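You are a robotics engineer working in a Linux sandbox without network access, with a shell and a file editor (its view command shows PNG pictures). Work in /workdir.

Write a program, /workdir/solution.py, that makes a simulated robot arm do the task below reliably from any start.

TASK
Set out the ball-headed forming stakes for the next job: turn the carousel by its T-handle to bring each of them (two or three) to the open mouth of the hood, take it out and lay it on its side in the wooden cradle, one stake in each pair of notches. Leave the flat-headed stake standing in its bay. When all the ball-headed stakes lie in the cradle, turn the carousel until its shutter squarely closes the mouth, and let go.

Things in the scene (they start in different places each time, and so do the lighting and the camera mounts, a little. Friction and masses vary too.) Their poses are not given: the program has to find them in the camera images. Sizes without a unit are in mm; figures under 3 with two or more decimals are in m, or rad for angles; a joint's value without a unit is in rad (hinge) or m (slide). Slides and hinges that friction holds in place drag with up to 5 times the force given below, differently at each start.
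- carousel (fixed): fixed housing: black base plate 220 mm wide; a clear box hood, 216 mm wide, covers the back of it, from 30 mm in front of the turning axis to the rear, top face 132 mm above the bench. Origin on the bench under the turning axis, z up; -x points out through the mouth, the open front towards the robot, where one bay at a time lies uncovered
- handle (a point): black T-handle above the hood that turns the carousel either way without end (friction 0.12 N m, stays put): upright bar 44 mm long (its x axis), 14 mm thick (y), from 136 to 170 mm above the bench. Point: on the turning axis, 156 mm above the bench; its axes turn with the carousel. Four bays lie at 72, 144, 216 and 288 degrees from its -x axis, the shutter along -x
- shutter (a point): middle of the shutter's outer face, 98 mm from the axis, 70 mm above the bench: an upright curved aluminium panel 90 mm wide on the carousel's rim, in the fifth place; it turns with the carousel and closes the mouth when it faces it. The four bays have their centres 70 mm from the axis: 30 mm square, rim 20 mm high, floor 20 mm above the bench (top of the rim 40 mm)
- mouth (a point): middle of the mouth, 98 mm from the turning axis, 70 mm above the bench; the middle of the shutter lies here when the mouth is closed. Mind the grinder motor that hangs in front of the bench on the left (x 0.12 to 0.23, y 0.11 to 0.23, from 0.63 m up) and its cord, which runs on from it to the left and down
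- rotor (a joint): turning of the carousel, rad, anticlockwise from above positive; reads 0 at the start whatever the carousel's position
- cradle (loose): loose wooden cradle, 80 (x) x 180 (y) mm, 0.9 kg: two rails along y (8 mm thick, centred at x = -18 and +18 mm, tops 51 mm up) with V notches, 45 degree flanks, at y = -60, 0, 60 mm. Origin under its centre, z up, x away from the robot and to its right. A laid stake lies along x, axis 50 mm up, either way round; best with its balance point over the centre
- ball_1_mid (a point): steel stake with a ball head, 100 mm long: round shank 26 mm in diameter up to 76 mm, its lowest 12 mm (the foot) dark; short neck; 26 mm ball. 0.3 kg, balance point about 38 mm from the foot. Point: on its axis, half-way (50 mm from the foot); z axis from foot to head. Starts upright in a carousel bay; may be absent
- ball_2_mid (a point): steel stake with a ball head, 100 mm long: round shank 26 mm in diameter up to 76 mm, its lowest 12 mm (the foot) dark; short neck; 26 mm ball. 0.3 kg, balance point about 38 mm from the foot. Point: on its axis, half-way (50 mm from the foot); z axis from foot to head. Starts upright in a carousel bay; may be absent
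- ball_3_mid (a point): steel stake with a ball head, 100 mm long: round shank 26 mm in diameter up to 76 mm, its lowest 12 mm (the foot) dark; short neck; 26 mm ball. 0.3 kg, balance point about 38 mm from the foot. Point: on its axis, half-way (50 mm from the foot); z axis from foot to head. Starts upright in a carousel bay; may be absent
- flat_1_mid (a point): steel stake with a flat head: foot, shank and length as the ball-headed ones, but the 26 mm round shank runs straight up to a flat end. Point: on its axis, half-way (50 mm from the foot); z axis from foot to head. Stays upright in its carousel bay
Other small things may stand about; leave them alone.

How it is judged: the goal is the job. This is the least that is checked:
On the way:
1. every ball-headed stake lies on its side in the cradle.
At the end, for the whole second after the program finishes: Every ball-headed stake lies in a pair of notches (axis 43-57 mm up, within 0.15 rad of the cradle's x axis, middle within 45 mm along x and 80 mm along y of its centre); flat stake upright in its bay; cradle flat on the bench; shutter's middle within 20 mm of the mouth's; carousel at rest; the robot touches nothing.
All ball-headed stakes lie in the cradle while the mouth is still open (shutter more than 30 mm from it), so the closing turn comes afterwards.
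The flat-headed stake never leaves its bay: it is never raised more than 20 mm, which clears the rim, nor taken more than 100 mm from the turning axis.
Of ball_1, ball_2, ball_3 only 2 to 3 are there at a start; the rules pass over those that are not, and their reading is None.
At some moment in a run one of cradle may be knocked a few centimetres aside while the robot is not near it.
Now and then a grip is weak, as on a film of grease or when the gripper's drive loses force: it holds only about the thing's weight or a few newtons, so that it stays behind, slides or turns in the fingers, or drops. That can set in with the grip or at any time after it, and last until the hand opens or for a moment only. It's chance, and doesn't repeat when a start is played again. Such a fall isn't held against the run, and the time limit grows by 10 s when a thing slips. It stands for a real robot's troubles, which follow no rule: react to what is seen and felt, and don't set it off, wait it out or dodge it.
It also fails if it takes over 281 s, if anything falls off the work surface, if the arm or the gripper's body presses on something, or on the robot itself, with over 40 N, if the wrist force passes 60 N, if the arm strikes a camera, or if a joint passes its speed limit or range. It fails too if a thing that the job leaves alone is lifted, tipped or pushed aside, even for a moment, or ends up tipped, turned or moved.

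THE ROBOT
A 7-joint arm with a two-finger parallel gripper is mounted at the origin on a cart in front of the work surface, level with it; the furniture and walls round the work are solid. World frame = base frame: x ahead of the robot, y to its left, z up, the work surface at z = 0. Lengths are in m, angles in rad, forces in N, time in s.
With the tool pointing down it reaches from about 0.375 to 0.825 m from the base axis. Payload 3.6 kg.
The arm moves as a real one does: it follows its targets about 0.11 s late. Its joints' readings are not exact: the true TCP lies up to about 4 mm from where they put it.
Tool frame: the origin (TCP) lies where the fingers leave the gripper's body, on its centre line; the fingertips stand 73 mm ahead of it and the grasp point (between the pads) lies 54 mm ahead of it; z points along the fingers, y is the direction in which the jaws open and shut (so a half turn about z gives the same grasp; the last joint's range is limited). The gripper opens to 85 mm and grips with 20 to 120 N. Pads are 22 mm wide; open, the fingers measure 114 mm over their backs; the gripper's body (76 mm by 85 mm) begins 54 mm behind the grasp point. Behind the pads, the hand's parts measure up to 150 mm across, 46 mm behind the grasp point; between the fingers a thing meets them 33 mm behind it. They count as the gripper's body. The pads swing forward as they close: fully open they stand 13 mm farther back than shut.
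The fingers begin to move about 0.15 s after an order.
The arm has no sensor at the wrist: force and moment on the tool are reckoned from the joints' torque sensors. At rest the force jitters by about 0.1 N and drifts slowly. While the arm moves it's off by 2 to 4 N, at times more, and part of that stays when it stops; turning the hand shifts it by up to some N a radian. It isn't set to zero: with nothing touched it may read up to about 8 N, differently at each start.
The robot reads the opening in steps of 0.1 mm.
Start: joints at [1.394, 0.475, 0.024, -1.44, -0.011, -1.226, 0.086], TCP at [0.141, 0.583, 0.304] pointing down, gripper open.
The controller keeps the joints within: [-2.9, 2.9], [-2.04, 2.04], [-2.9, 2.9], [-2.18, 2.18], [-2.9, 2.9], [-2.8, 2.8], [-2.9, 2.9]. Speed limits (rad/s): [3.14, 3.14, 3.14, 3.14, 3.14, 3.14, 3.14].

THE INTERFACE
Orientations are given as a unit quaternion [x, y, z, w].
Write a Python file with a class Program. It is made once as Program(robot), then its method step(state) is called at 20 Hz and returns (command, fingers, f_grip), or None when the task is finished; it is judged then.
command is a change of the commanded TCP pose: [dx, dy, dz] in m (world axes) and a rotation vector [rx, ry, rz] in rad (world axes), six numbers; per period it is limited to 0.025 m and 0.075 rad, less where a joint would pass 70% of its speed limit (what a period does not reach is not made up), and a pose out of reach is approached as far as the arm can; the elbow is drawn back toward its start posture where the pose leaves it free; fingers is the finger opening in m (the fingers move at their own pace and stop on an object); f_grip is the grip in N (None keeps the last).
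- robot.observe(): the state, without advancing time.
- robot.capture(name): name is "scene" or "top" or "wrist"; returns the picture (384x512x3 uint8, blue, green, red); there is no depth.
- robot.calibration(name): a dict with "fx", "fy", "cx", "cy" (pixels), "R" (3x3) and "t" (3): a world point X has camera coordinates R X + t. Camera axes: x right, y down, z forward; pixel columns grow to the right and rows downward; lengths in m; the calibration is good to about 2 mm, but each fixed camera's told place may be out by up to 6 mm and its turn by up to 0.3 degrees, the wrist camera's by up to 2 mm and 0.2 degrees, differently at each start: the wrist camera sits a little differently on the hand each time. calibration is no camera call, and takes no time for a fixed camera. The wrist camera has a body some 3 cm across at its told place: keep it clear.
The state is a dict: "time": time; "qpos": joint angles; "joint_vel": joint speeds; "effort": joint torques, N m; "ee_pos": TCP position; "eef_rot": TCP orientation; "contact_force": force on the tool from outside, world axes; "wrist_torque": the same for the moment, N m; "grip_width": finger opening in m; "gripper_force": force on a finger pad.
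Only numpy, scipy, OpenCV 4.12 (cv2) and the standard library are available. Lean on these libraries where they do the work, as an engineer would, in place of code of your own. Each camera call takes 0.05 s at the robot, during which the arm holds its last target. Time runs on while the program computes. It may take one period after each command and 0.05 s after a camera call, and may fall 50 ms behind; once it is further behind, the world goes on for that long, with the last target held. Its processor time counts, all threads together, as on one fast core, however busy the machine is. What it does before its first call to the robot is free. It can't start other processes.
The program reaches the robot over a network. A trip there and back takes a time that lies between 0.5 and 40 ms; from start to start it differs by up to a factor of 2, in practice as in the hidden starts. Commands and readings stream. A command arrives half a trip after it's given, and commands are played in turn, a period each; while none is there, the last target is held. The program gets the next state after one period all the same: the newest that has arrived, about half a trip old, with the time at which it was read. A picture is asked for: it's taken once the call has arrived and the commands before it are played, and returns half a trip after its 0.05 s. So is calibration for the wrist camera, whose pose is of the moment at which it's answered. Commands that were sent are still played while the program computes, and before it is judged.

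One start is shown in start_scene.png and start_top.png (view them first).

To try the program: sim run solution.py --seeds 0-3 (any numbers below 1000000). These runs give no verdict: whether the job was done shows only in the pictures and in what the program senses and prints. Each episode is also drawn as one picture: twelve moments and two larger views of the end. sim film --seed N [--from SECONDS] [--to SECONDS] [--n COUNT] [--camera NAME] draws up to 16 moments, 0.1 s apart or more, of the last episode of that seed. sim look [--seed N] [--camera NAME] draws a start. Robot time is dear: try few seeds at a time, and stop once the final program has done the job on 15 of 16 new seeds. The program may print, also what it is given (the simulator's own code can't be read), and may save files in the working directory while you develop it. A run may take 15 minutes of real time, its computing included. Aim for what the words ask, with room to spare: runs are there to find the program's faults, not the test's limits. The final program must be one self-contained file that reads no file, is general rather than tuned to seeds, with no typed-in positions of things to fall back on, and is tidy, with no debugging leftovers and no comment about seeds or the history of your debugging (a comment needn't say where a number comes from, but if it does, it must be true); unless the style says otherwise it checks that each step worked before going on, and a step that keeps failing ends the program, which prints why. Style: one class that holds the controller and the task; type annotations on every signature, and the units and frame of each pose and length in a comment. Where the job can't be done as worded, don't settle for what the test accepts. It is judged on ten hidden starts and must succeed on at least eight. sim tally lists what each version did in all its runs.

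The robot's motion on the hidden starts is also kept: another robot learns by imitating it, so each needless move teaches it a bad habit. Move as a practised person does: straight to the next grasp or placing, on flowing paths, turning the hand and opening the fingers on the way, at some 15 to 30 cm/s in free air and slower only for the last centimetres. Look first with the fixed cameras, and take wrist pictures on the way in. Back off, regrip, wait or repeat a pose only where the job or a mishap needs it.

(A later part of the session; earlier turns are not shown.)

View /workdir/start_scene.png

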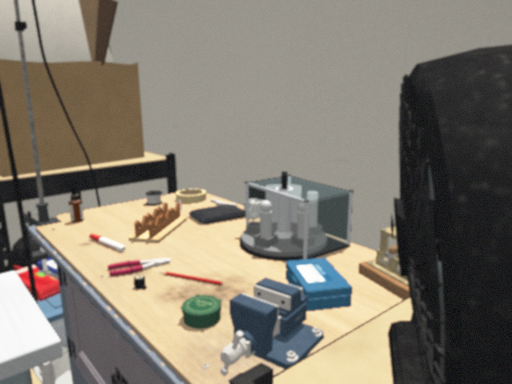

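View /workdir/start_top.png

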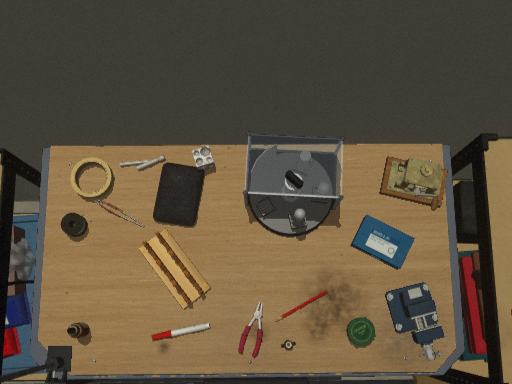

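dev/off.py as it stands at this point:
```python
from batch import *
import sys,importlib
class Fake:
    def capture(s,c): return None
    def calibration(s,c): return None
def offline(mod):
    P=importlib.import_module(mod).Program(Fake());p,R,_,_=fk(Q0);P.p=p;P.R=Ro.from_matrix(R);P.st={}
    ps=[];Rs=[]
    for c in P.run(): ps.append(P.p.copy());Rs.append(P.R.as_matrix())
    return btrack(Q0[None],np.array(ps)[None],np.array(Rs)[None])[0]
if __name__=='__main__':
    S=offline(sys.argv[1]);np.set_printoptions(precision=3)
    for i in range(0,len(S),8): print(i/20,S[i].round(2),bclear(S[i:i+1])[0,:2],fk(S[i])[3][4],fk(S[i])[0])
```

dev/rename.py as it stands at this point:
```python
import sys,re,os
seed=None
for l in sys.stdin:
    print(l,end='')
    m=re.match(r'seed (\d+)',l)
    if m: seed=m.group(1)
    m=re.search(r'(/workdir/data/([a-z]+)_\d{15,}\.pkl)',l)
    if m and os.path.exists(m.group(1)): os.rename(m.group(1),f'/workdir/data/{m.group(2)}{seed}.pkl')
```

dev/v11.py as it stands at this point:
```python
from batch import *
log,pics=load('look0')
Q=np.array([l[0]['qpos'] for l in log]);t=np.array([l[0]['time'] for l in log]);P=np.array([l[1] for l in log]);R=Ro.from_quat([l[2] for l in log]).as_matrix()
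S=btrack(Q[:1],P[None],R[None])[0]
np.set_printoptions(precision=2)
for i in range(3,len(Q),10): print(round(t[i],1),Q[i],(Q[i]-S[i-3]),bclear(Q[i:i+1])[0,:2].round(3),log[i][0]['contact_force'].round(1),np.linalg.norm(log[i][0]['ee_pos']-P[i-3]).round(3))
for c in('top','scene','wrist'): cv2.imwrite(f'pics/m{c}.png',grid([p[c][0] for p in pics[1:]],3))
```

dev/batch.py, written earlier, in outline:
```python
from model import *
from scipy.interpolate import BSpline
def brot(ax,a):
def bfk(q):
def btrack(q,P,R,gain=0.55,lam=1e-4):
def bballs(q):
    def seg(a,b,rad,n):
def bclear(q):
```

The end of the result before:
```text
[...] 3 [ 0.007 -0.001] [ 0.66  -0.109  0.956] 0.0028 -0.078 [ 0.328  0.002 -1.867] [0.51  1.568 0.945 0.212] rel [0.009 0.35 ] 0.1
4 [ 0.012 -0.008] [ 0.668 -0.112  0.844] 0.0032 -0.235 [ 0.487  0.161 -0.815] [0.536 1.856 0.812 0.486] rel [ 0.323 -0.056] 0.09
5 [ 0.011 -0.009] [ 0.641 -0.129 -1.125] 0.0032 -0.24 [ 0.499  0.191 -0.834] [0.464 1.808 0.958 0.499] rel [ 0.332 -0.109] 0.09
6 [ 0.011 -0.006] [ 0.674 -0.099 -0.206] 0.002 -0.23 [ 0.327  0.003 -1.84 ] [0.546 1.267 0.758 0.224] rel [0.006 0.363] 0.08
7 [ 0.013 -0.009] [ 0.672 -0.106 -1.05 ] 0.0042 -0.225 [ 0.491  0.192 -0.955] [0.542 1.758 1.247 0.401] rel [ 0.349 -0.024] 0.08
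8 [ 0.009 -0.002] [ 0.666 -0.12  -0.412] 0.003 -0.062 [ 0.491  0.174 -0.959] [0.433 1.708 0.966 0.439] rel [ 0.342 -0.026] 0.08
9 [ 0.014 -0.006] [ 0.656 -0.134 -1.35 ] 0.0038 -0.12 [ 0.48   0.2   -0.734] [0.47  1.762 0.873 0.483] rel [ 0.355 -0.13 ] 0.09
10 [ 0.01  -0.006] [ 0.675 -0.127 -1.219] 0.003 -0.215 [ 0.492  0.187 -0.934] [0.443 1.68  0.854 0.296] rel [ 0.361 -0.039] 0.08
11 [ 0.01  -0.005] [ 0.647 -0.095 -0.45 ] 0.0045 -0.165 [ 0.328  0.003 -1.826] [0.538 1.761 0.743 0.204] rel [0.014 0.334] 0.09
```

```bash
cd /workdir; cat dev/base.py - > dev/p5.py <<'E'
class Program(Base):
    name='look'
    def run(s):
        s.snap('top','scene')
        yield from s.transit(); yield from s.wait(0.3); s.snap('top','scene','wrist')
        yield from s.go([0.62,-0.13,0.28],hand(0.7,0.0),0.8); yield from s.wait(0.3); s.snap('top','scene','wrist')
        yield from s.go([0.66,-0.2,0.28],hand(0.7,-0.5),1.2); yield from s.wait(0.3); s.snap('top','scene','wrist')
        yield from s.go([0.5,-0.2,0.25],hand(0.3,-1.25),1.5); yield from s.wait(0.3); s.snap('top','scene','wrist')
        yield from s.go([0.5,-0.22,0.25],hand(0.1,-1.7),1.0); yield from s.wait(0.3); s.snap('top','scene','wrist')
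        s.w=0.045
        yield from s.go([0.53,-0.17,0.25],hand(0.7,0.2),2.2)
        yield from s.go([0.49,-0.19,0.15],hand(0.7,0.85),1.5); yield from s.wait(0.3); s.snap('top','scene','wrist')
        s.w=0.026
        yield from s.go([0.49,-0.19,0.15],hand(0.7,0.85),.5); s.snap('top','scene','wrist')
E
python3 dev/off.py p5 | tail -28
```

```text
6.0 [-0.75 -0.14  0.52 -1.8  -0.06 -1.3   2.33] [0.048 0.099] [-0.015  0.039  0.736] [ 0.386 -0.147  0.463]
6.4 [-0.63  0.16  0.58 -1.7  -0.13 -1.3   2.43] [0.034 0.081] [ 0.102 -0.05   0.725] [ 0.484 -0.128  0.379]
6.8 [-0.56  0.21  0.52 -1.68 -0.11 -1.28  2.38] [0.035 0.077] [ 0.122 -0.056  0.719] [ 0.5  -0.12  0.36]
7.2 [-0.49  0.31  0.46 -1.62 -0.14 -1.25  2.41] [0.044 0.074] [ 0.163 -0.068  0.705] [ 0.538 -0.123  0.335]
7.6 [-0.4   0.5   0.41 -1.47 -0.21 -1.22  2.47] [0.066 0.069] [ 0.242 -0.087  0.665] [ 0.615 -0.13   0.283]
8.0 [-0.37  0.52  0.36 -1.44 -0.19 -1.21  2.46] [0.061 0.066] [ 0.248 -0.08   0.662] [ 0.62 -0.13  0.28]
8.4 [-0.3   0.59  0.3  -1.33 -0.26 -1.35  2.47] [0.058 0.059] [ 0.278 -0.073  0.644] [ 0.63  -0.148  0.28 ]
8.8 [-0.23  0.74  0.23 -1.12 -0.4  -1.59  2.46] [0.082 0.05 ] [ 0.333 -0.065  0.6  ] [ 0.65  -0.182  0.28 ]
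9.2 [-0.19  0.83  0.18 -0.99 -0.46 -1.71  2.42] [0.105 0.046] [ 0.363 -0.058  0.571] [ 0.66 -0.2   0.28]
9.6 [-0.17  0.83  0.14 -0.99 -0.44 -1.71  2.41] [0.104 0.043] [ 0.364 -0.051  0.57 ] [ 0.658 -0.2    0.28 ]
10.0 [-0.13  0.86  0.05 -1.02 -0.45 -1.82  2.47] [0.107 0.036] [ 0.372 -0.036  0.562] [ 0.619 -0.2    0.272]
10.4 [-0.08  0.92 -0.04 -1.12 -0.45 -1.98  2.57] [0.121 0.03 ] [ 0.385 -0.022  0.548] [ 0.556 -0.2    0.261]
10.8 [-0.06  0.96 -0.12 -1.21 -0.44 -2.07  2.65] [0.134 0.027] [ 0.396 -0.015  0.534] [ 0.508 -0.2    0.251]
11.2 [-0.06  0.97 -0.13 -1.23 -0.43 -2.09  2.66] [0.137 0.027] [ 0.398 -0.013  0.531] [ 0.5  -0.2   0.25]
11.6 [-0.07  1.02 -0.14 -1.19 -0.44 -2.17  2.65] [0.157 0.031] [ 0.412 -0.019  0.511] [ 0.5   -0.204  0.25 ]
12.0 [-0.11  1.14 -0.17 -1.12 -0.49 -2.38  2.62] [0.206 0.036] [ 0.438 -0.039  0.461] [ 0.5   -0.216  0.25 ]
12.4 [-0.13  1.18 -0.18 -1.1  -0.51 -2.45  2.6 ] [0.221 0.039] [ 0.446 -0.047  0.444] [ 0.5  -0.22  0.25]
12.8 [-0.13  1.17 -0.18 -1.1  -0.49 -2.43  2.6 ] [0.216 0.038] [ 0.443 -0.045  0.45 ] [ 0.501 -0.219  0.25 ]
13.2 [-0.11  1.05 -0.13 -1.12 -0.41 -2.24  2.59] [0.174 0.037] [ 0.419 -0.037  0.497] [ 0.505 -0.211  0.25 ]
13.6 [-0.12  0.84 -0.07 -1.24 -0.28 -1.89  2.55] [0.097 0.035] [ 0.359 -0.033  0.578] [ 0.513 -0.198  0.25 ]
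14.0 [-0.18  0.6  -0.03 -1.44 -0.14 -1.45  2.42] [0.031 0.041] [ 0.274 -0.039  0.651] [ 0.521 -0.185  0.25 ]
14.4 [-0.28  0.45  0.02 -1.63  0.06 -1.08  2.2 ] [0.034 0.053] [ 0.207 -0.049  0.688] [ 0.527 -0.174  0.25 ]
14.8 [-0.35  0.4   0.06 -1.7   0.18 -0.94  2.05] [0.038 0.06 ] [ 0.184 -0.055  0.697] [ 0.53 -0.17  0.25]
15.2 [-0.43  0.39  0.09 -1.76  0.32 -0.86  1.9 ] [0.05 0.07] [ 0.178 -0.07   0.698] [ 0.523 -0.174  0.232]
15.6 [-0.66  0.42  0.21 -1.88  0.66 -0.75  1.49] [0.093 0.091] [ 0.172 -0.12   0.69 ] [ 0.508 -0.181  0.195]
16.0 [-0.89  0.51  0.32 -1.95  0.98 -0.75  1.06] [0.152 0.099] [ 0.17  -0.189  0.666] [ 0.494 -0.188  0.16 ]
16.4 [-0.94  0.55  0.33 -1.97  1.06 -0.78  0.93] [0.17  0.099] [ 0.171 -0.211  0.655] [ 0.49 -0.19  0.15]
16.8 [-0.93  0.55  0.31 -1.97  1.07 -0.78  0.93] [0.168 0.099] [ 0.173 -0.208  0.655] [ 0.49 -0.19  0.15]
```

```bash
cd /workdir; sed -i 's/\[0.53,-0.17,0.25\]/[0.53,-0.25,0.25]/' dev/p5.py; sim run dev/p5.py --seeds 0 | python3 dev/rename.py; python3 dev/v11.py
```

View /workdir/pics/mtop.png

View /workdir/pics/mwrist.png

View /workdir/pics/mscene.png

```text
seed 0: ran (19.62 s)
  peaks (forces smoothed over 0.04 s; joint_speed as a share of its limit): {'wrist_N': 1.53, 'joint_speed': 0.44}
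  printed:
    /workdir/data/look_1799222434360668161.pkl 18.175 [-0.94514831  0.54885483  0.3408143  -1.96391172  1.05217559 -0.77684207
      0.94674059] [-0.88488295 -3.10964346 -7.6929317 ]
seed 0 drawn, picture: /workdir/pics/film_17_0.png
1 run
0.2 [ 1.39  0.47  0.03 -1.44 -0.01 -1.23  0.08] [-0. -0.  0.  0.  0.  0.  0.] [0.03 0.1 ] [ 1.2  1.4 -4.8] 0.001
0.8 [ 1.44  0.33  0.02 -1.52 -0.03 -1.25  0.04] [ 0. -0. -0. -0. -0. -0.  0.] [0.05 0.1 ] [ 1.5  3.8 -4.5] 0.003
1.2 [ 1.54 -0.03  0.01 -1.71 -0.02 -1.3  -0.11] [ 0.01 -0.   -0.    0.   -0.01 -0.01  0.  ] [0.07 0.13] [ 0.3  1.7 -2.4] 0.004
1.8 [ 1.61 -0.44 -0.   -1.84 -0.02 -1.42 -0.17] [ 0.02 -0.01 -0.01  0.   -0.01 -0.01  0.01] [0.03 0.1 ] [ 0.9  3.7 -4.2] 0.006
2.2 [ 1.54 -0.77  0.02 -1.87 -0.03 -1.55 -0.13] [-0.   -0.01 -0.01  0.   -0.   -0.   -0.01] [0.03 0.04] [-0.8  2.4 -1.6] 0.006
2.8 [ 1.29 -0.97 -0.02 -1.87 -0.   -1.6  -0.06] [-0.06  0.   -0.02  0.    0.03 -0.   -0.07] [0.04 0.08] [ 0.7  1.9 -1.5] 0.005
3.2 [ 0.94 -1.02 -0.15 -1.86  0.05 -1.57  0.06] [-0.13  0.03 -0.06  0.02  0.07 -0.01 -0.15] [0.11 0.12] [ 3.1  1.  -0.4] 0.005
3.8 [ 0.55 -1.   -0.23 -1.85  0.13 -1.54  0.25] [-0.17  0.05 -0.07  0.02  0.11 -0.02 -0.2 ] [0.1  0.12] [ 3.3  0.4 -3.9] 0.006
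4.2 [ 0.13 -0.95 -0.22 -1.83  0.19 -1.53  0.49] [-0.21  0.06 -0.08  0.03  0.14 -0.03 -0.23] [0.11 0.14] [ 5.5 -3.2 -1.8] 0.007
4.8 [-0.27 -0.9  -0.19 -1.82  0.24 -1.5   0.77] [-0.24  0.05 -0.07  0.03  0.15 -0.05 -0.24] [0.13 0.11] [ 1.9 -5.  -4. ] 0.006
5.2 [-0.62 -0.77 -0.07 -1.84  0.28 -1.43  1.12] [-0.25  0.03 -0.01  0.03  0.15 -0.06 -0.22] [0.12 0.1 ] [-1.2 -6.5 -4.2] 0.006
5.8 [-0.88 -0.55  0.27 -1.87  0.22 -1.33  1.67] [-0.21 -0.03  0.08  0.01  0.11 -0.03 -0.12] [0.03 0.1 ] [-1.8 -3.3 -3.3] 0.005
6.2 [-0.89 -0.17  0.64 -1.81 -0.02 -1.31  2.31] [-0.14 -0.03  0.12 -0.01  0.04 -0.01 -0.03] [0.04 0.09] [-3.7 -2.7 -3.8] 0.003
6.8 [-0.7   0.19  0.67 -1.71 -0.13 -1.29  2.43] [-0.09 -0.01  0.1  -0.02 -0.01 -0.01  0.03] [0.04 0.09] [-2.5 -3.1 -4.3] 0.005
7.4 [-0.6   0.23  0.57 -1.67 -0.12 -1.28  2.4 ] [-0.06  0.    0.08 -0.   -0.01 -0.01  0.02] [0.04 0.08] [-2.8 -4.  -3.7] 0.002
7.9 [-0.46  0.47  0.48 -1.5  -0.22 -1.23  2.49] [-0.04  0.    0.06 -0.01 -0.02 -0.01  0.02] [0.07 0.07] [-0.5 -2.9 -4.3] 0.001
8.6 [-0.4   0.52  0.4  -1.44 -0.21 -1.22  2.47] [-0.03  0.    0.04 -0.   -0.02 -0.01  0.02] [0.07 0.07] [-2.4 -2.6 -2.9] 0.002
9.1 [-0.31  0.63  0.32 -1.28 -0.31 -1.42  2.48] [-0.03  0.    0.04  0.   -0.02 -0.01  0.01] [0.07 0.06] [-4.1 -3.4 -3.7] 0.002
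9.6 [-0.22  0.8   0.24 -1.03 -0.47 -1.68  2.45] [-0.02  0.    0.04  0.   -0.01 -0.01  0.01] [0.1  0.05] [-2.3 -3.8 -2.7] 0.005
10.2 [-0.19  0.83  0.18 -0.98 -0.47 -1.72  2.42] [-0.02  0.    0.03  0.   -0.02 -0.01  0.01] [0.11 0.05] [-1.8 -3.4 -1.6] 0.003
10.7 [-0.14  0.86  0.09 -1.02 -0.46 -1.83  2.49] [-0.02 -0.    0.03  0.   -0.01 -0.01  0.01] [0.11 0.04] [-1.8 -3.4  0.1] 0.002
11.2 [-0.09  0.93 -0.04 -1.14 -0.46 -2.02  2.61] [-0.01 -0.    0.03  0.   -0.01 -0.01  0.01] [0.12 0.03] [-0.8 -1.9 -1. ] 0.005
11.7 [-0.08  0.97 -0.11 -1.22 -0.44 -2.1   2.68] [-0.02 -0.    0.02  0.   -0.01 -0.01  0.01] [0.14 0.03] [ 0.6 -1.6 -0.2] 0.003
12.4 [-0.07  0.99 -0.12 -1.2  -0.44 -2.14  2.67] [-0.   -0.    0.02  0.   -0.   -0.01  0.01] [0.15 0.03] [-1.3 -1.   1.1] 0.004
12.9 [-0.12  1.14 -0.15 -1.12 -0.49 -2.39  2.63] [-0.   -0.    0.02  0.    0.   -0.01  0.01] [0.21 0.04] [ 0.6 -2.1  0. ] 0.003
13.4 [-0.14  1.18 -0.17 -1.1  -0.51 -2.46  2.61] [-0.01 -0.    0.01  0.01 -0.   -0.01  0.01] [0.22 0.04] [-0.1 -1.9  0. ] 0.002
14.0 [-0.14  1.13 -0.15 -1.09 -0.47 -2.36  2.6 ] [-0.01  0.    0.01  0.01 -0.   -0.01  0.01] [0.2  0.04] [ 0.4 -0.8 -0.8] 0.002
14.5 [-0.15  0.91 -0.08 -1.16 -0.35 -2.    2.53] [ 0.    0.    0.01  0.01 -0.   -0.    0.  ] [0.13 0.04] [-1.8 -2.3 -0.2] 0.006
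15.0 [-0.27  0.64 -0.01 -1.38 -0.17 -1.46  2.34] [ 0.    0.    0.01  0.01 -0.   -0.01 -0.  ] [0.06 0.05] [-2.2 -3.2 -2.8] 0.006
15.5 [-0.45  0.48  0.07 -1.56  0.09 -1.08  2.03] [-0.    0.    0.01  0.01 -0.   -0.01  0.  ] [0.07 0.07] [-3.6 -4.4 -4.4] 0.004
16.0 [-0.52  0.45  0.1  -1.62  0.21 -0.98  1.9 ] [-0.    0.    0.01  0.01  0.   -0.01 -0.  ] [0.08 0.08] [-2.1 -3.8 -4.3] 0.003
16.5 [-0.69  0.44  0.21 -1.78  0.52 -0.82  1.58] [ 0.    0.    0.    0.01 -0.01 -0.01  0.  ] [0.1  0.09] [-1.1 -4.2 -6.1] 0.004
17.0 [-0.93  0.51  0.35 -1.94  0.93 -0.75  1.09] [-0.   -0.   -0.    0.01 -0.01 -0.    0.01] [0.16 0.1 ] [-1.6 -3.6 -5.5] 0.005
17.5 [-0.97  0.55  0.37 -1.97  1.04 -0.76  0.96] [-0.    0.    0.    0.01 -0.01 -0.    0.01] [0.17 0.1 ] [-1.6 -6.  -7.9] 0.002
18.2 [-0.95  0.55  0.34 -1.96  1.05 -0.78  0.95] [-0.    0.    0.    0.01 -0.01 -0.    0.01] [0.17 0.1 ] [-0.9 -3.1 -7.7] 0.001
```

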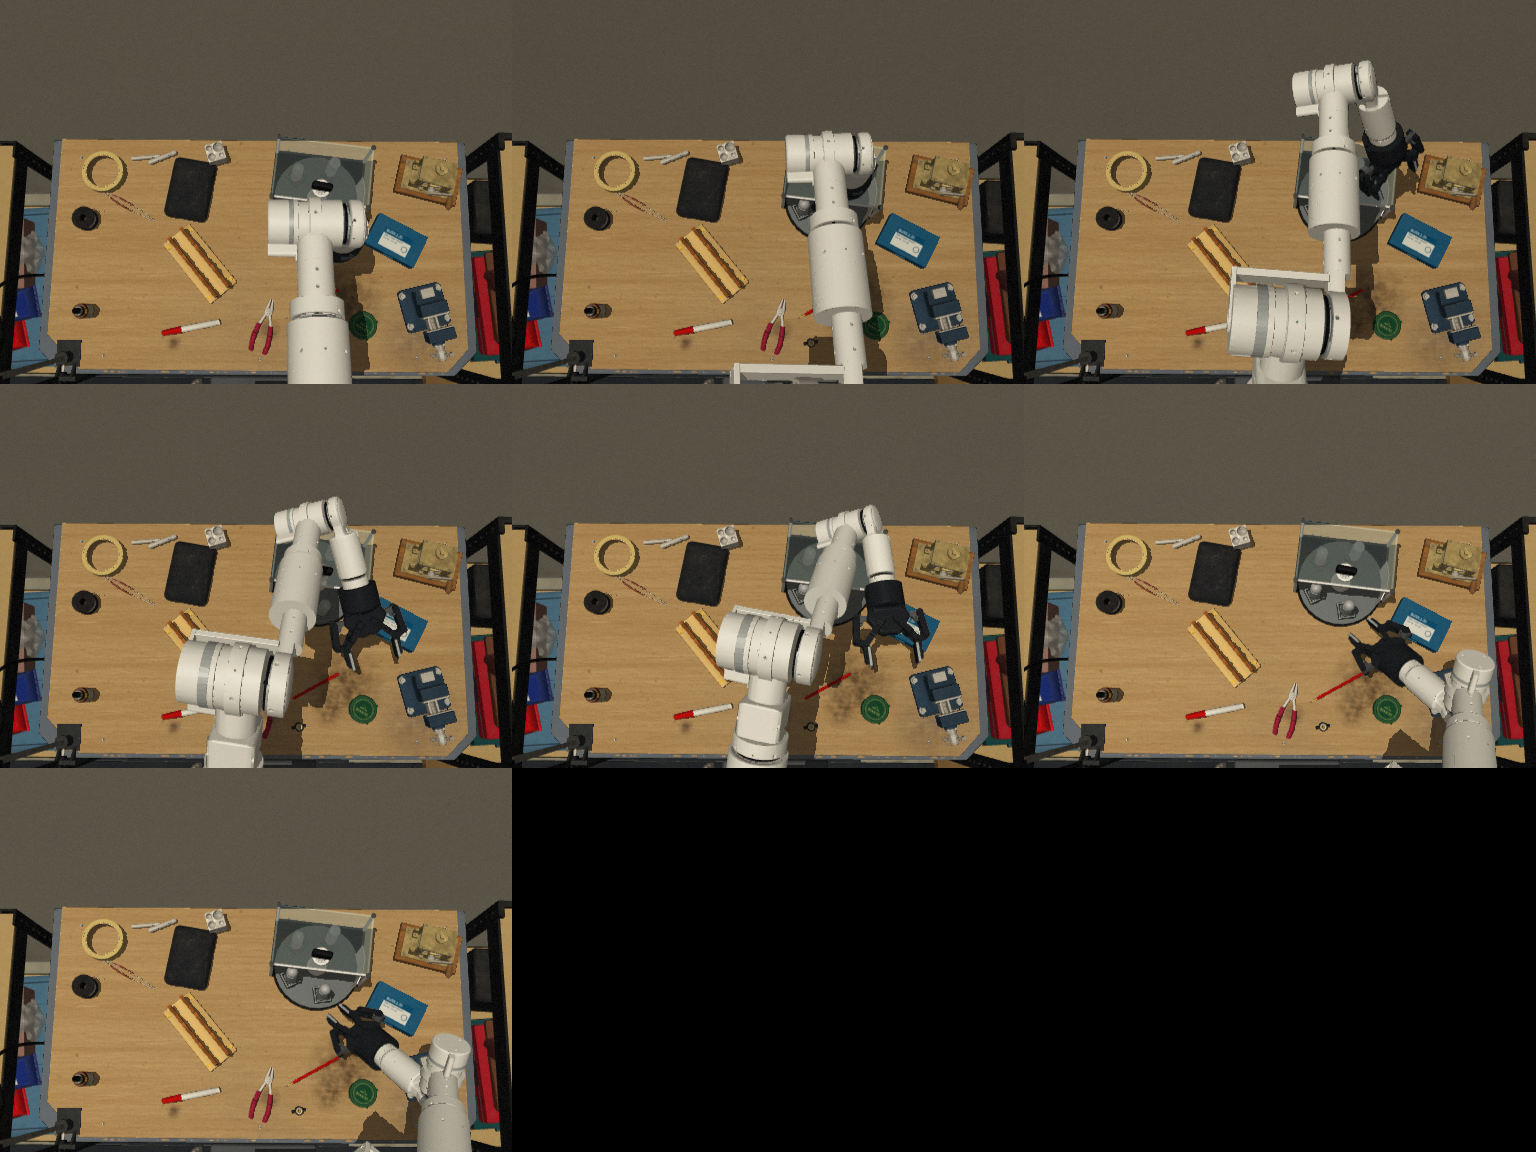

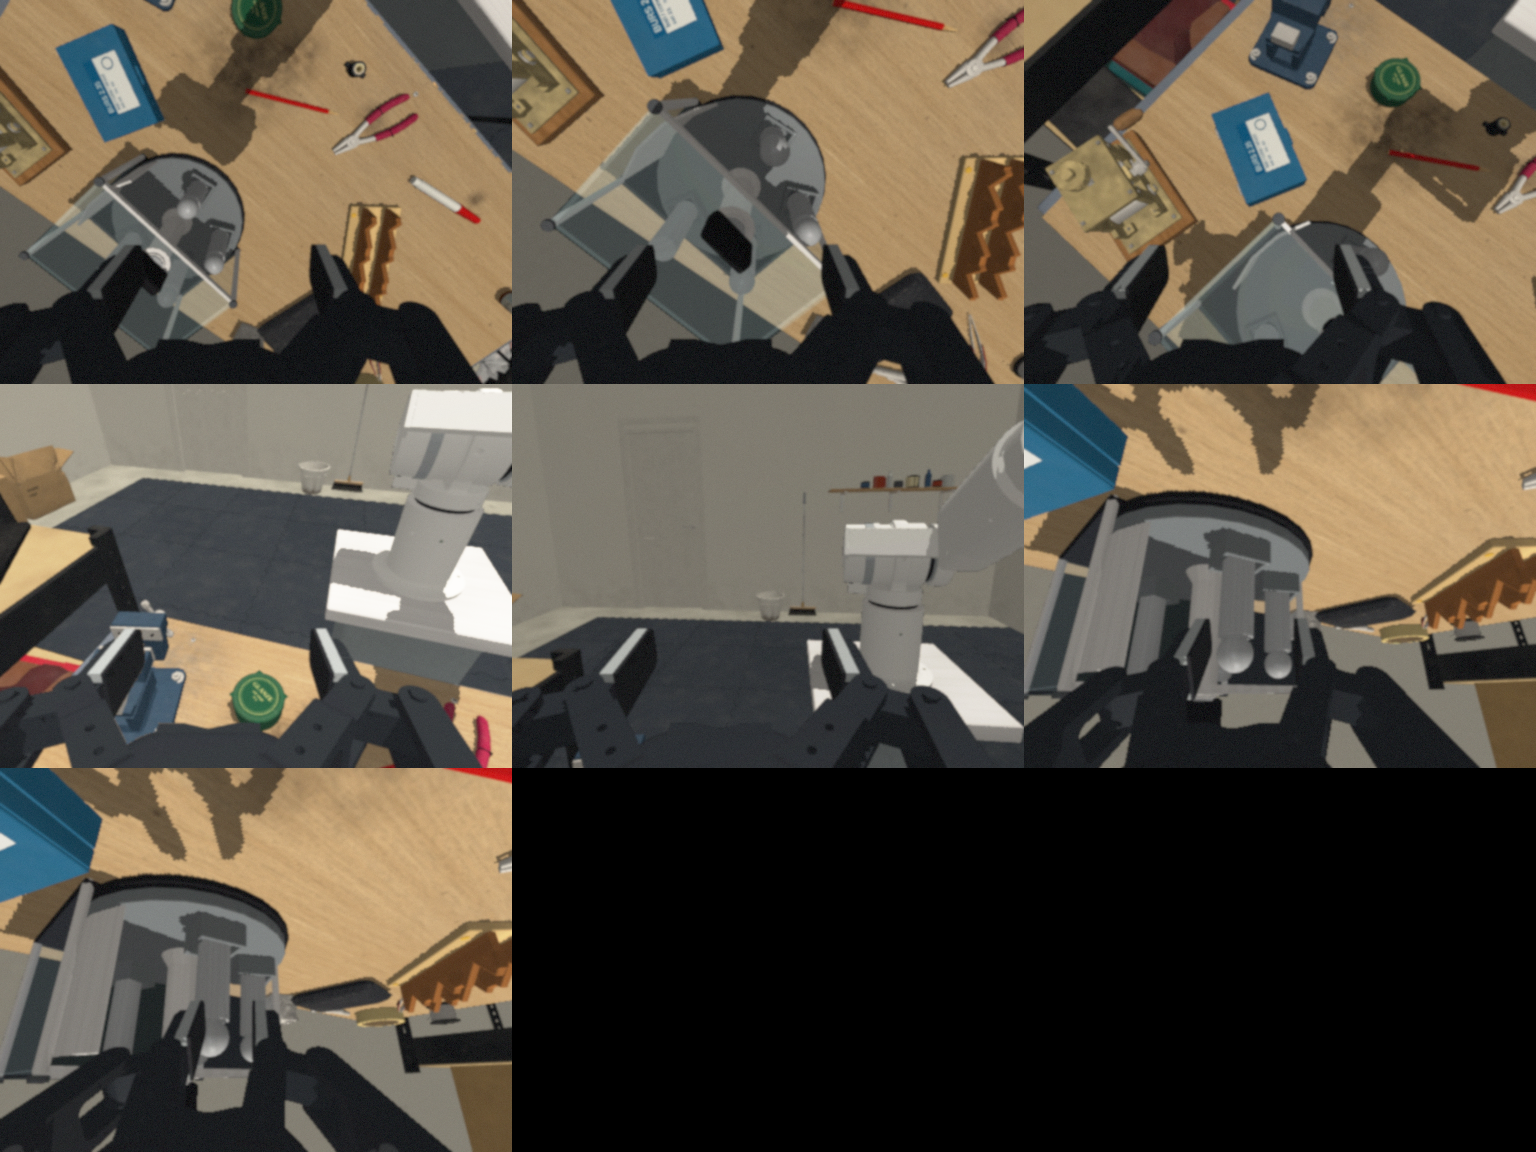

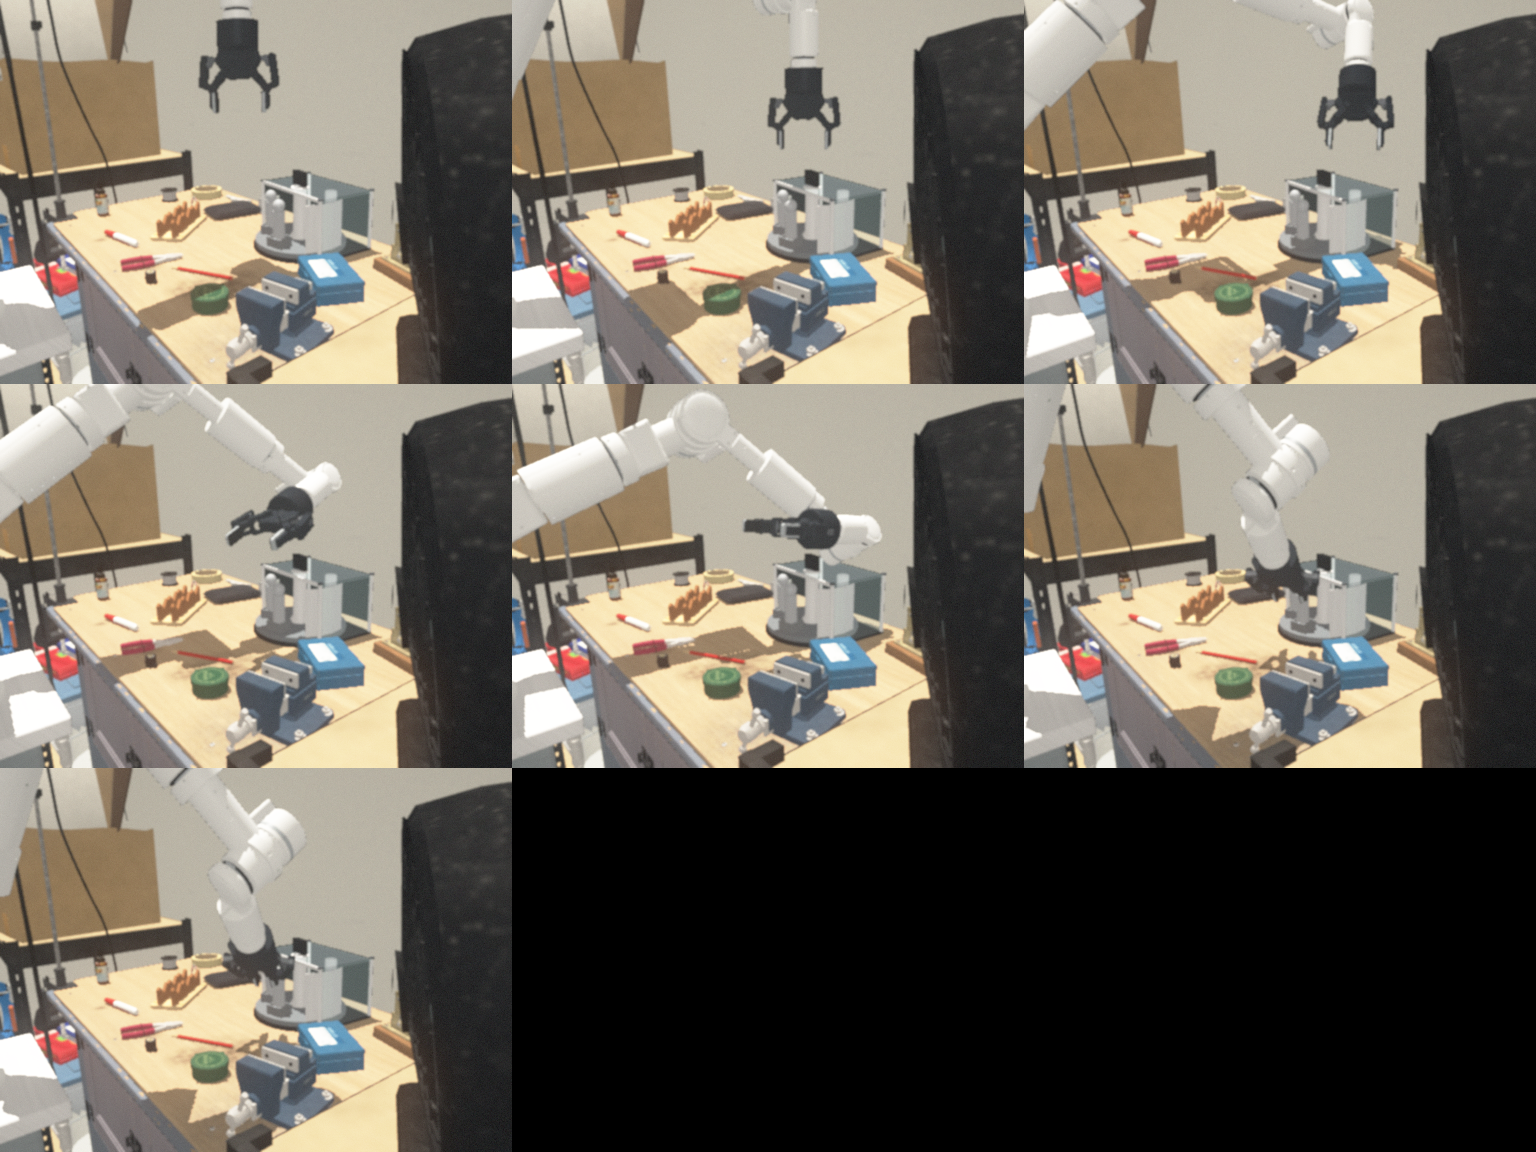

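```bash
cd /workdir; cat > dev/v13.py <<'E'
from batch import *
log,pics=load('look0')
Q=np.array([l[0]['qpos'] for l in log]);t=np.array([l[0]['time'] for l in log])
np.set_printoptions(precision=3)
A=[];b=[]
for i in range(0,140,4):
    q=(Q[i]+Q[i+4])/2;J=fk(q)[2];U,S,V=np.linalg.svd(J);n=V[-1];n*=np.sign(n[0]);dq=(Q[i+4]-Q[i])/(t[i+4]-t[i])
    print(t[i].round(1),(n@dq).round(3),(0.55*n@(MASK*(Q0-q))).round(3),S[-2:],n.round(2),q.round(2),dq.round(2))
E
python3 dev/v13.py
cat > dev/arm.py <<'E'
from batch import *
# cylinders: (frame index, end a, end b, radius) in link frames; origin index into ps
def frames(q):
    N=len(q);R=np.tile(np.eye(3),(N,1,1));p=np.tile(OFF[0],(N,1));out=[]
    for i in range(7):
        R=R@brot(AX[i],q[:,i]*SG[i]);out.append((p,R));p=p+R@OFF[i+1]
    return out
CYL=[(1,[0,-.17,0],[0,.04,0],.062),(1,[0,0,.0],[0,0,.16],.04),(1,[0,0,.15],[0,0,.36],.056),(1,[0,0,.36],[0,0,.44],.042),
 (3,[0,-.018,0],[0,.139,0],.05),(3,[0,.02,.06],[0,.139,.06],.02),(3,[0,0,.05],[0,0,.14],.02),(3,[0,0,.14],[0,0,.29],.038),(3,[0,0,.29],[0,0,.38],.022),
 (5,[0,-.01,0],[0,.095,0],.03),(6,[0,0,0],[0,0,.17],.029),(6,[0,0,.17],[0,0,.244],.04)]
def cyls(q):
    F=frames(q);return [(F[i][0]+F[i][1]@np.array(a,float),F[i][0]+F[i][1]@np.array(b,float),r) for i,a,b,r in CYL]
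def surf(q,n=10):
    F=frames(q);out=[]
    for i,a,b,r in CYL:
        a,b=np.array(a,float),np.array(b,float);d=(b-a)/np.linalg.norm(b-a);u=np.array([1.,0,0]);v=np.cross(d,u);an=np.linspace(0,2*np.pi,n,endpoint=False)
        L=np.concatenate([a+(b-a)*s+r*(np.cos(an)[:,None]*u+np.sin(an)[:,None]*v) for s in np.linspace(0,1,max(2,int(np.linalg.norm(b-a)/.04)+1))])
        out.append(F[i][0][:,None]+np.einsum('nij,mj->nmi',F[i][1],L))
    return np.concatenate(out,1)
if __name__=='__main__':
    log,pics=load('look0');ims=[]
    for j,c in [(3,'top'),(5,'top'),(5,'scene'),(4,'wrist')]:
        im,k=pics[j][c];im=cv2.resize(im,None,fx=2,fy=2)
        for p in proj(k,surf(pics[j]['st']['qpos'][None],24)[0]):
            if np.abs(p).max()<2000: cv2.circle(im,tuple((p*2+.5).astype(int).tolist()),1,(0,0,255),-1)
        ims.append(im)
    cv2.imwrite('pics/ma.png',grid(ims,2))
E
python3 dev/arm.py
```

View /workdir/pics/ma.png

```text
0.0 -0.003 0.001 [0.379 0.223] [ 0.48  0.12 -0.73  0.16  0.35 -0.02 -0.28] [ 1.39  0.47  0.03 -1.44 -0.01 -1.23  0.08] [ 0.   -0.02 -0.01 -0.   -0.02 -0.01 -0.  ]
0.3 0.008 0.004 [0.374 0.224] [ 0.49  0.13 -0.73  0.15  0.34 -0.02 -0.28] [ 1.4   0.45  0.02 -1.45 -0.02 -1.23  0.08] [ 0.08 -0.18 -0.01 -0.12 -0.03 -0.03 -0.05]
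0.5 0.017 0.011 [0.363 0.228] [ 0.51  0.12 -0.74  0.15  0.3  -0.01 -0.26] [ 1.42  0.4   0.02 -1.49 -0.02 -1.24  0.06] [ 0.14 -0.37 -0.   -0.23 -0.03 -0.05 -0.13]
0.7 0.023 0.021 [0.343 0.233] [ 0.56  0.12 -0.74  0.14  0.24 -0.01 -0.21] [ 1.45  0.3   0.02 -1.54 -0.03 -1.25  0.02] [ 0.17 -0.58 -0.   -0.34 -0.01 -0.07 -0.23]
0.9 0.039 0.032 [0.317 0.239] [ 0.62  0.12 -0.74  0.13  0.13 -0.   -0.13] [ 1.49  0.17  0.02 -1.62 -0.03 -1.27 -0.03] [ 0.2  -0.76 -0.01 -0.4   0.01 -0.13 -0.31]
1.1 0.06 0.038 [0.294 0.243] [ 0.7   0.1  -0.7   0.1   0.01 -0.   -0.01] [ 1.53  0.01  0.02 -1.69 -0.02 -1.3  -0.09] [ 0.21 -0.81 -0.05 -0.37  0.03 -0.15 -0.29]
1.3 0.056 0.032 [0.282 0.24 ] [ 0.75  0.08 -0.62  0.07 -0.13  0.    0.15] [ 1.57 -0.15  0.   -1.76 -0.02 -1.33 -0.14] [ 0.17 -0.82 -0.07 -0.3   0.01 -0.2  -0.19]
1.5 0.032 0.017 [0.279 0.238] [ 0.78  0.04 -0.49  0.04 -0.24 -0.    0.31] [ 1.6  -0.32 -0.   -1.81 -0.02 -1.38 -0.16] [ 0.11 -0.82 -0.01 -0.22 -0.01 -0.26 -0.07]
1.7 0.028 -0.003 [0.279 0.24 ] [ 0.77  0.01 -0.33  0.01 -0.31 -0.01  0.44] [ 1.61 -0.48 -0.   -1.85 -0.02 -1.43 -0.17] [ 0.03 -0.77  0.04 -0.13 -0.02 -0.29  0.03]
1.9 -0.051 -0.024 [0.281 0.247] [ 0.75 -0.02 -0.18 -0.02 -0.34 -0.02  0.54] [ 1.6  -0.62  0.01 -1.87 -0.02 -1.49 -0.16] [-0.15 -0.67  0.07 -0.06 -0.   -0.28  0.09]
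2.1 -0.137 -0.044 [0.284 0.254] [ 0.72 -0.04 -0.05 -0.04 -0.34 -0.03  0.6 ] [ 1.55 -0.74  0.02 -1.87 -0.02 -1.54 -0.13] [-0.32 -0.56  0.03 -0.01  0.01 -0.22  0.12]
2.3 -0.222 -0.062 [0.288 0.259] [ 0.69 -0.06  0.04 -0.05 -0.34 -0.03  0.63] [ 1.47 -0.84  0.02 -1.87 -0.02 -1.58 -0.11] [-0.46 -0.44 -0.04  0.    0.04 -0.14  0.13]
2.5 -0.284 -0.08 [0.293 0.262] [ 0.66 -0.08  0.12 -0.06 -0.33 -0.02  0.65] [ 1.37 -0.92  0.   -1.87 -0.01 -1.6  -0.08] [-0.56 -0.33 -0.15  0.01  0.05 -0.06  0.15]
2.7 -0.324 -0.099 [0.297 0.264] [ 0.64 -0.11  0.17 -0.07 -0.33 -0.02  0.66] [ 1.25 -0.98 -0.04 -1.87  0.   -1.6  -0.05] [-0.63 -0.22 -0.22  0.02  0.07  0.    0.18]
2.9 -0.342 -0.115 [0.3   0.265] [ 0.62 -0.14  0.2  -0.08 -0.34 -0.    0.66] [ 1.12 -1.01 -0.08 -1.87  0.02 -1.59 -0.01] [-0.69 -0.11 -0.26  0.02  0.1   0.07  0.23]
3.1 -0.34 -0.125 [0.3   0.265] [ 0.6  -0.17  0.22 -0.08 -0.35  0.01  0.66] [ 0.98 -1.02 -0.14 -1.86  0.04 -1.58  0.05] [-0.73 -0.02 -0.25  0.02  0.14  0.1   0.29]
3.3 -0.323 -0.128 [0.3   0.265] [ 0.59 -0.19  0.22 -0.08 -0.36  0.03  0.66] [ 0.83 -1.02 -0.18 -1.86  0.07 -1.56  0.11] [-0.76  0.03 -0.2   0.02  0.16  0.09  0.35]
3.5 -0.305 -0.125 [0.298 0.264] [ 0.58 -0.21  0.22 -0.08 -0.37  0.05  0.65] [ 0.67 -1.01 -0.21 -1.85  0.11 -1.54  0.19] [-0.8   0.09 -0.12  0.03  0.17  0.06  0.41]
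3.7 -0.269 -0.116 [0.297 0.263] [ 0.58 -0.21  0.22 -0.08 -0.38  0.07  0.65] [ 0.51 -0.99 -0.23 -1.85  0.14 -1.54  0.27] [-0.84  0.09 -0.03  0.04  0.13  0.02  0.45]
3.9 -0.243 -0.105 [0.296 0.262] [ 0.58 -0.21  0.21 -0.08 -0.38  0.09  0.64] [ 0.34 -0.97 -0.23 -1.84  0.16 -1.53  0.37] [-0.85  0.08  0.01  0.05  0.12  0.    0.49]
4.1 -0.216 -0.092 [0.296 0.262] [ 0.59 -0.2   0.2  -0.08 -0.38  0.11  0.64] [ 0.17 -0.96 -0.23 -1.83  0.19 -1.53  0.47] [-0.85  0.07  0.05  0.04  0.11  0.01  0.52]
4.3 -0.19 -0.079 [0.295 0.261] [ 0.59 -0.2   0.19 -0.08 -0.39  0.12  0.63] [ 0.   -0.94 -0.21 -1.82  0.21 -1.53  0.57] [-0.83  0.08  0.06  0.03  0.1   0.04  0.54]
4.5 -0.145 -0.065 [0.294 0.26 ] [ 0.6  -0.19  0.17 -0.08 -0.4   0.13  0.63] [-0.16 -0.92 -0.2  -1.82  0.23 -1.52  0.69] [-0.77  0.12  0.08  0.01  0.09  0.07  0.57]
4.7 -0.111 -0.049 [0.293 0.258] [ 0.62 -0.17  0.14 -0.07 -0.4   0.15  0.62] [-0.31 -0.89 -0.18 -1.82  0.24 -1.5   0.8 ] [-0.73  0.18  0.12 -0.    0.09  0.11  0.61]
4.9 -0.062 -0.028 [0.29  0.256] [ 0.64 -0.14  0.09 -0.07 -0.41  0.16  0.61] [-0.45 -0.85 -0.15 -1.82  0.26 -1.47  0.93] [-0.71  0.25  0.22 -0.06  0.08  0.15  0.68]
5.1 0.01 0.002 [0.286 0.254] [ 0.67 -0.1   0.02 -0.06 -0.41  0.16  0.59] [-0.59 -0.79 -0.09 -1.84  0.28 -1.44  1.08] [-0.68  0.35  0.39 -0.08  0.05  0.18  0.81]
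5.3 0.123 0.046 [0.284 0.253] [ 0.7  -0.04 -0.07 -0.04 -0.41  0.16  0.55] [-0.72 -0.71  0.01 -1.85  0.28 -1.4   1.26] [-0.6   0.42  0.6  -0.07 -0.03  0.2   1.01]
5.5 0.27 0.1 [0.282 0.254] [ 0.73  0.04 -0.18 -0.03 -0.4   0.13  0.51] [-0.82 -0.62  0.15 -1.86  0.26 -1.36  1.48] [-0.45  0.49  0.78 -0.03 -0.2   0.2   1.21]
5.7 0.365 0.158 [0.275 0.256] [ 0.74  0.12 -0.3  -0.01 -0.37  0.09  0.44] [-0.89 -0.51  0.32 -1.87  0.2  -1.33  1.74] [-0.25  0.6   0.87  0.01 -0.37  0.14  1.34]
5.9 0.4 0.212 [0.262 0.257] [ 0.75  0.16 -0.43  0.02 -0.33  0.04  0.35] [-0.92 -0.38  0.48 -1.85  0.11 -1.31  2.01] [-0.03  0.75  0.77  0.13 -0.5   0.04  1.32]
6.1 0.384 0.257 [0.263 0.242] [ 0.74  0.16 -0.57  0.05 -0.23 -0.    0.21] [-0.9  -0.21  0.61 -1.82  0.01 -1.31  2.24] [ 0.24  0.9   0.51  0.22 -0.52 -0.05  1.06]
6.3 0.344 0.289 [0.271 0.233] [ 0.7   0.11 -0.69  0.08 -0.09 -0.01  0.03] [-0.83 -0.04  0.67 -1.77 -0.08 -1.32  2.4 ] [ 0.41  0.87  0.17  0.25 -0.35 -0.04  0.51]
6.5 0.342 0.3 [0.286 0.231] [ 0.65  0.06 -0.74  0.11  0.03 -0.   -0.1 ] [-0.75  0.11  0.69 -1.73 -0.12 -1.31  2.44] [ 0.38  0.6  -0.05  0.16 -0.09  0.12 -0.08]
6.7 0.334 0.293 [0.297 0.232] [ 0.62  0.04 -0.75  0.12  0.09  0.01 -0.16] [-0.69  0.19  0.66 -1.7  -0.13 -1.29  2.42] [ 0.24  0.17 -0.19  0.07  0.01  0.07 -0.15]
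6.9 0.216 0.274 [0.304 0.235] [ 0.61  0.04 -0.75  0.12  0.11  0.01 -0.17] [-0.64  0.21  0.61 -1.69 -0.12 -1.28  2.4 ] [ 0.14  0.02 -0.16  0.03  0.03  0.01 -0.04]
```

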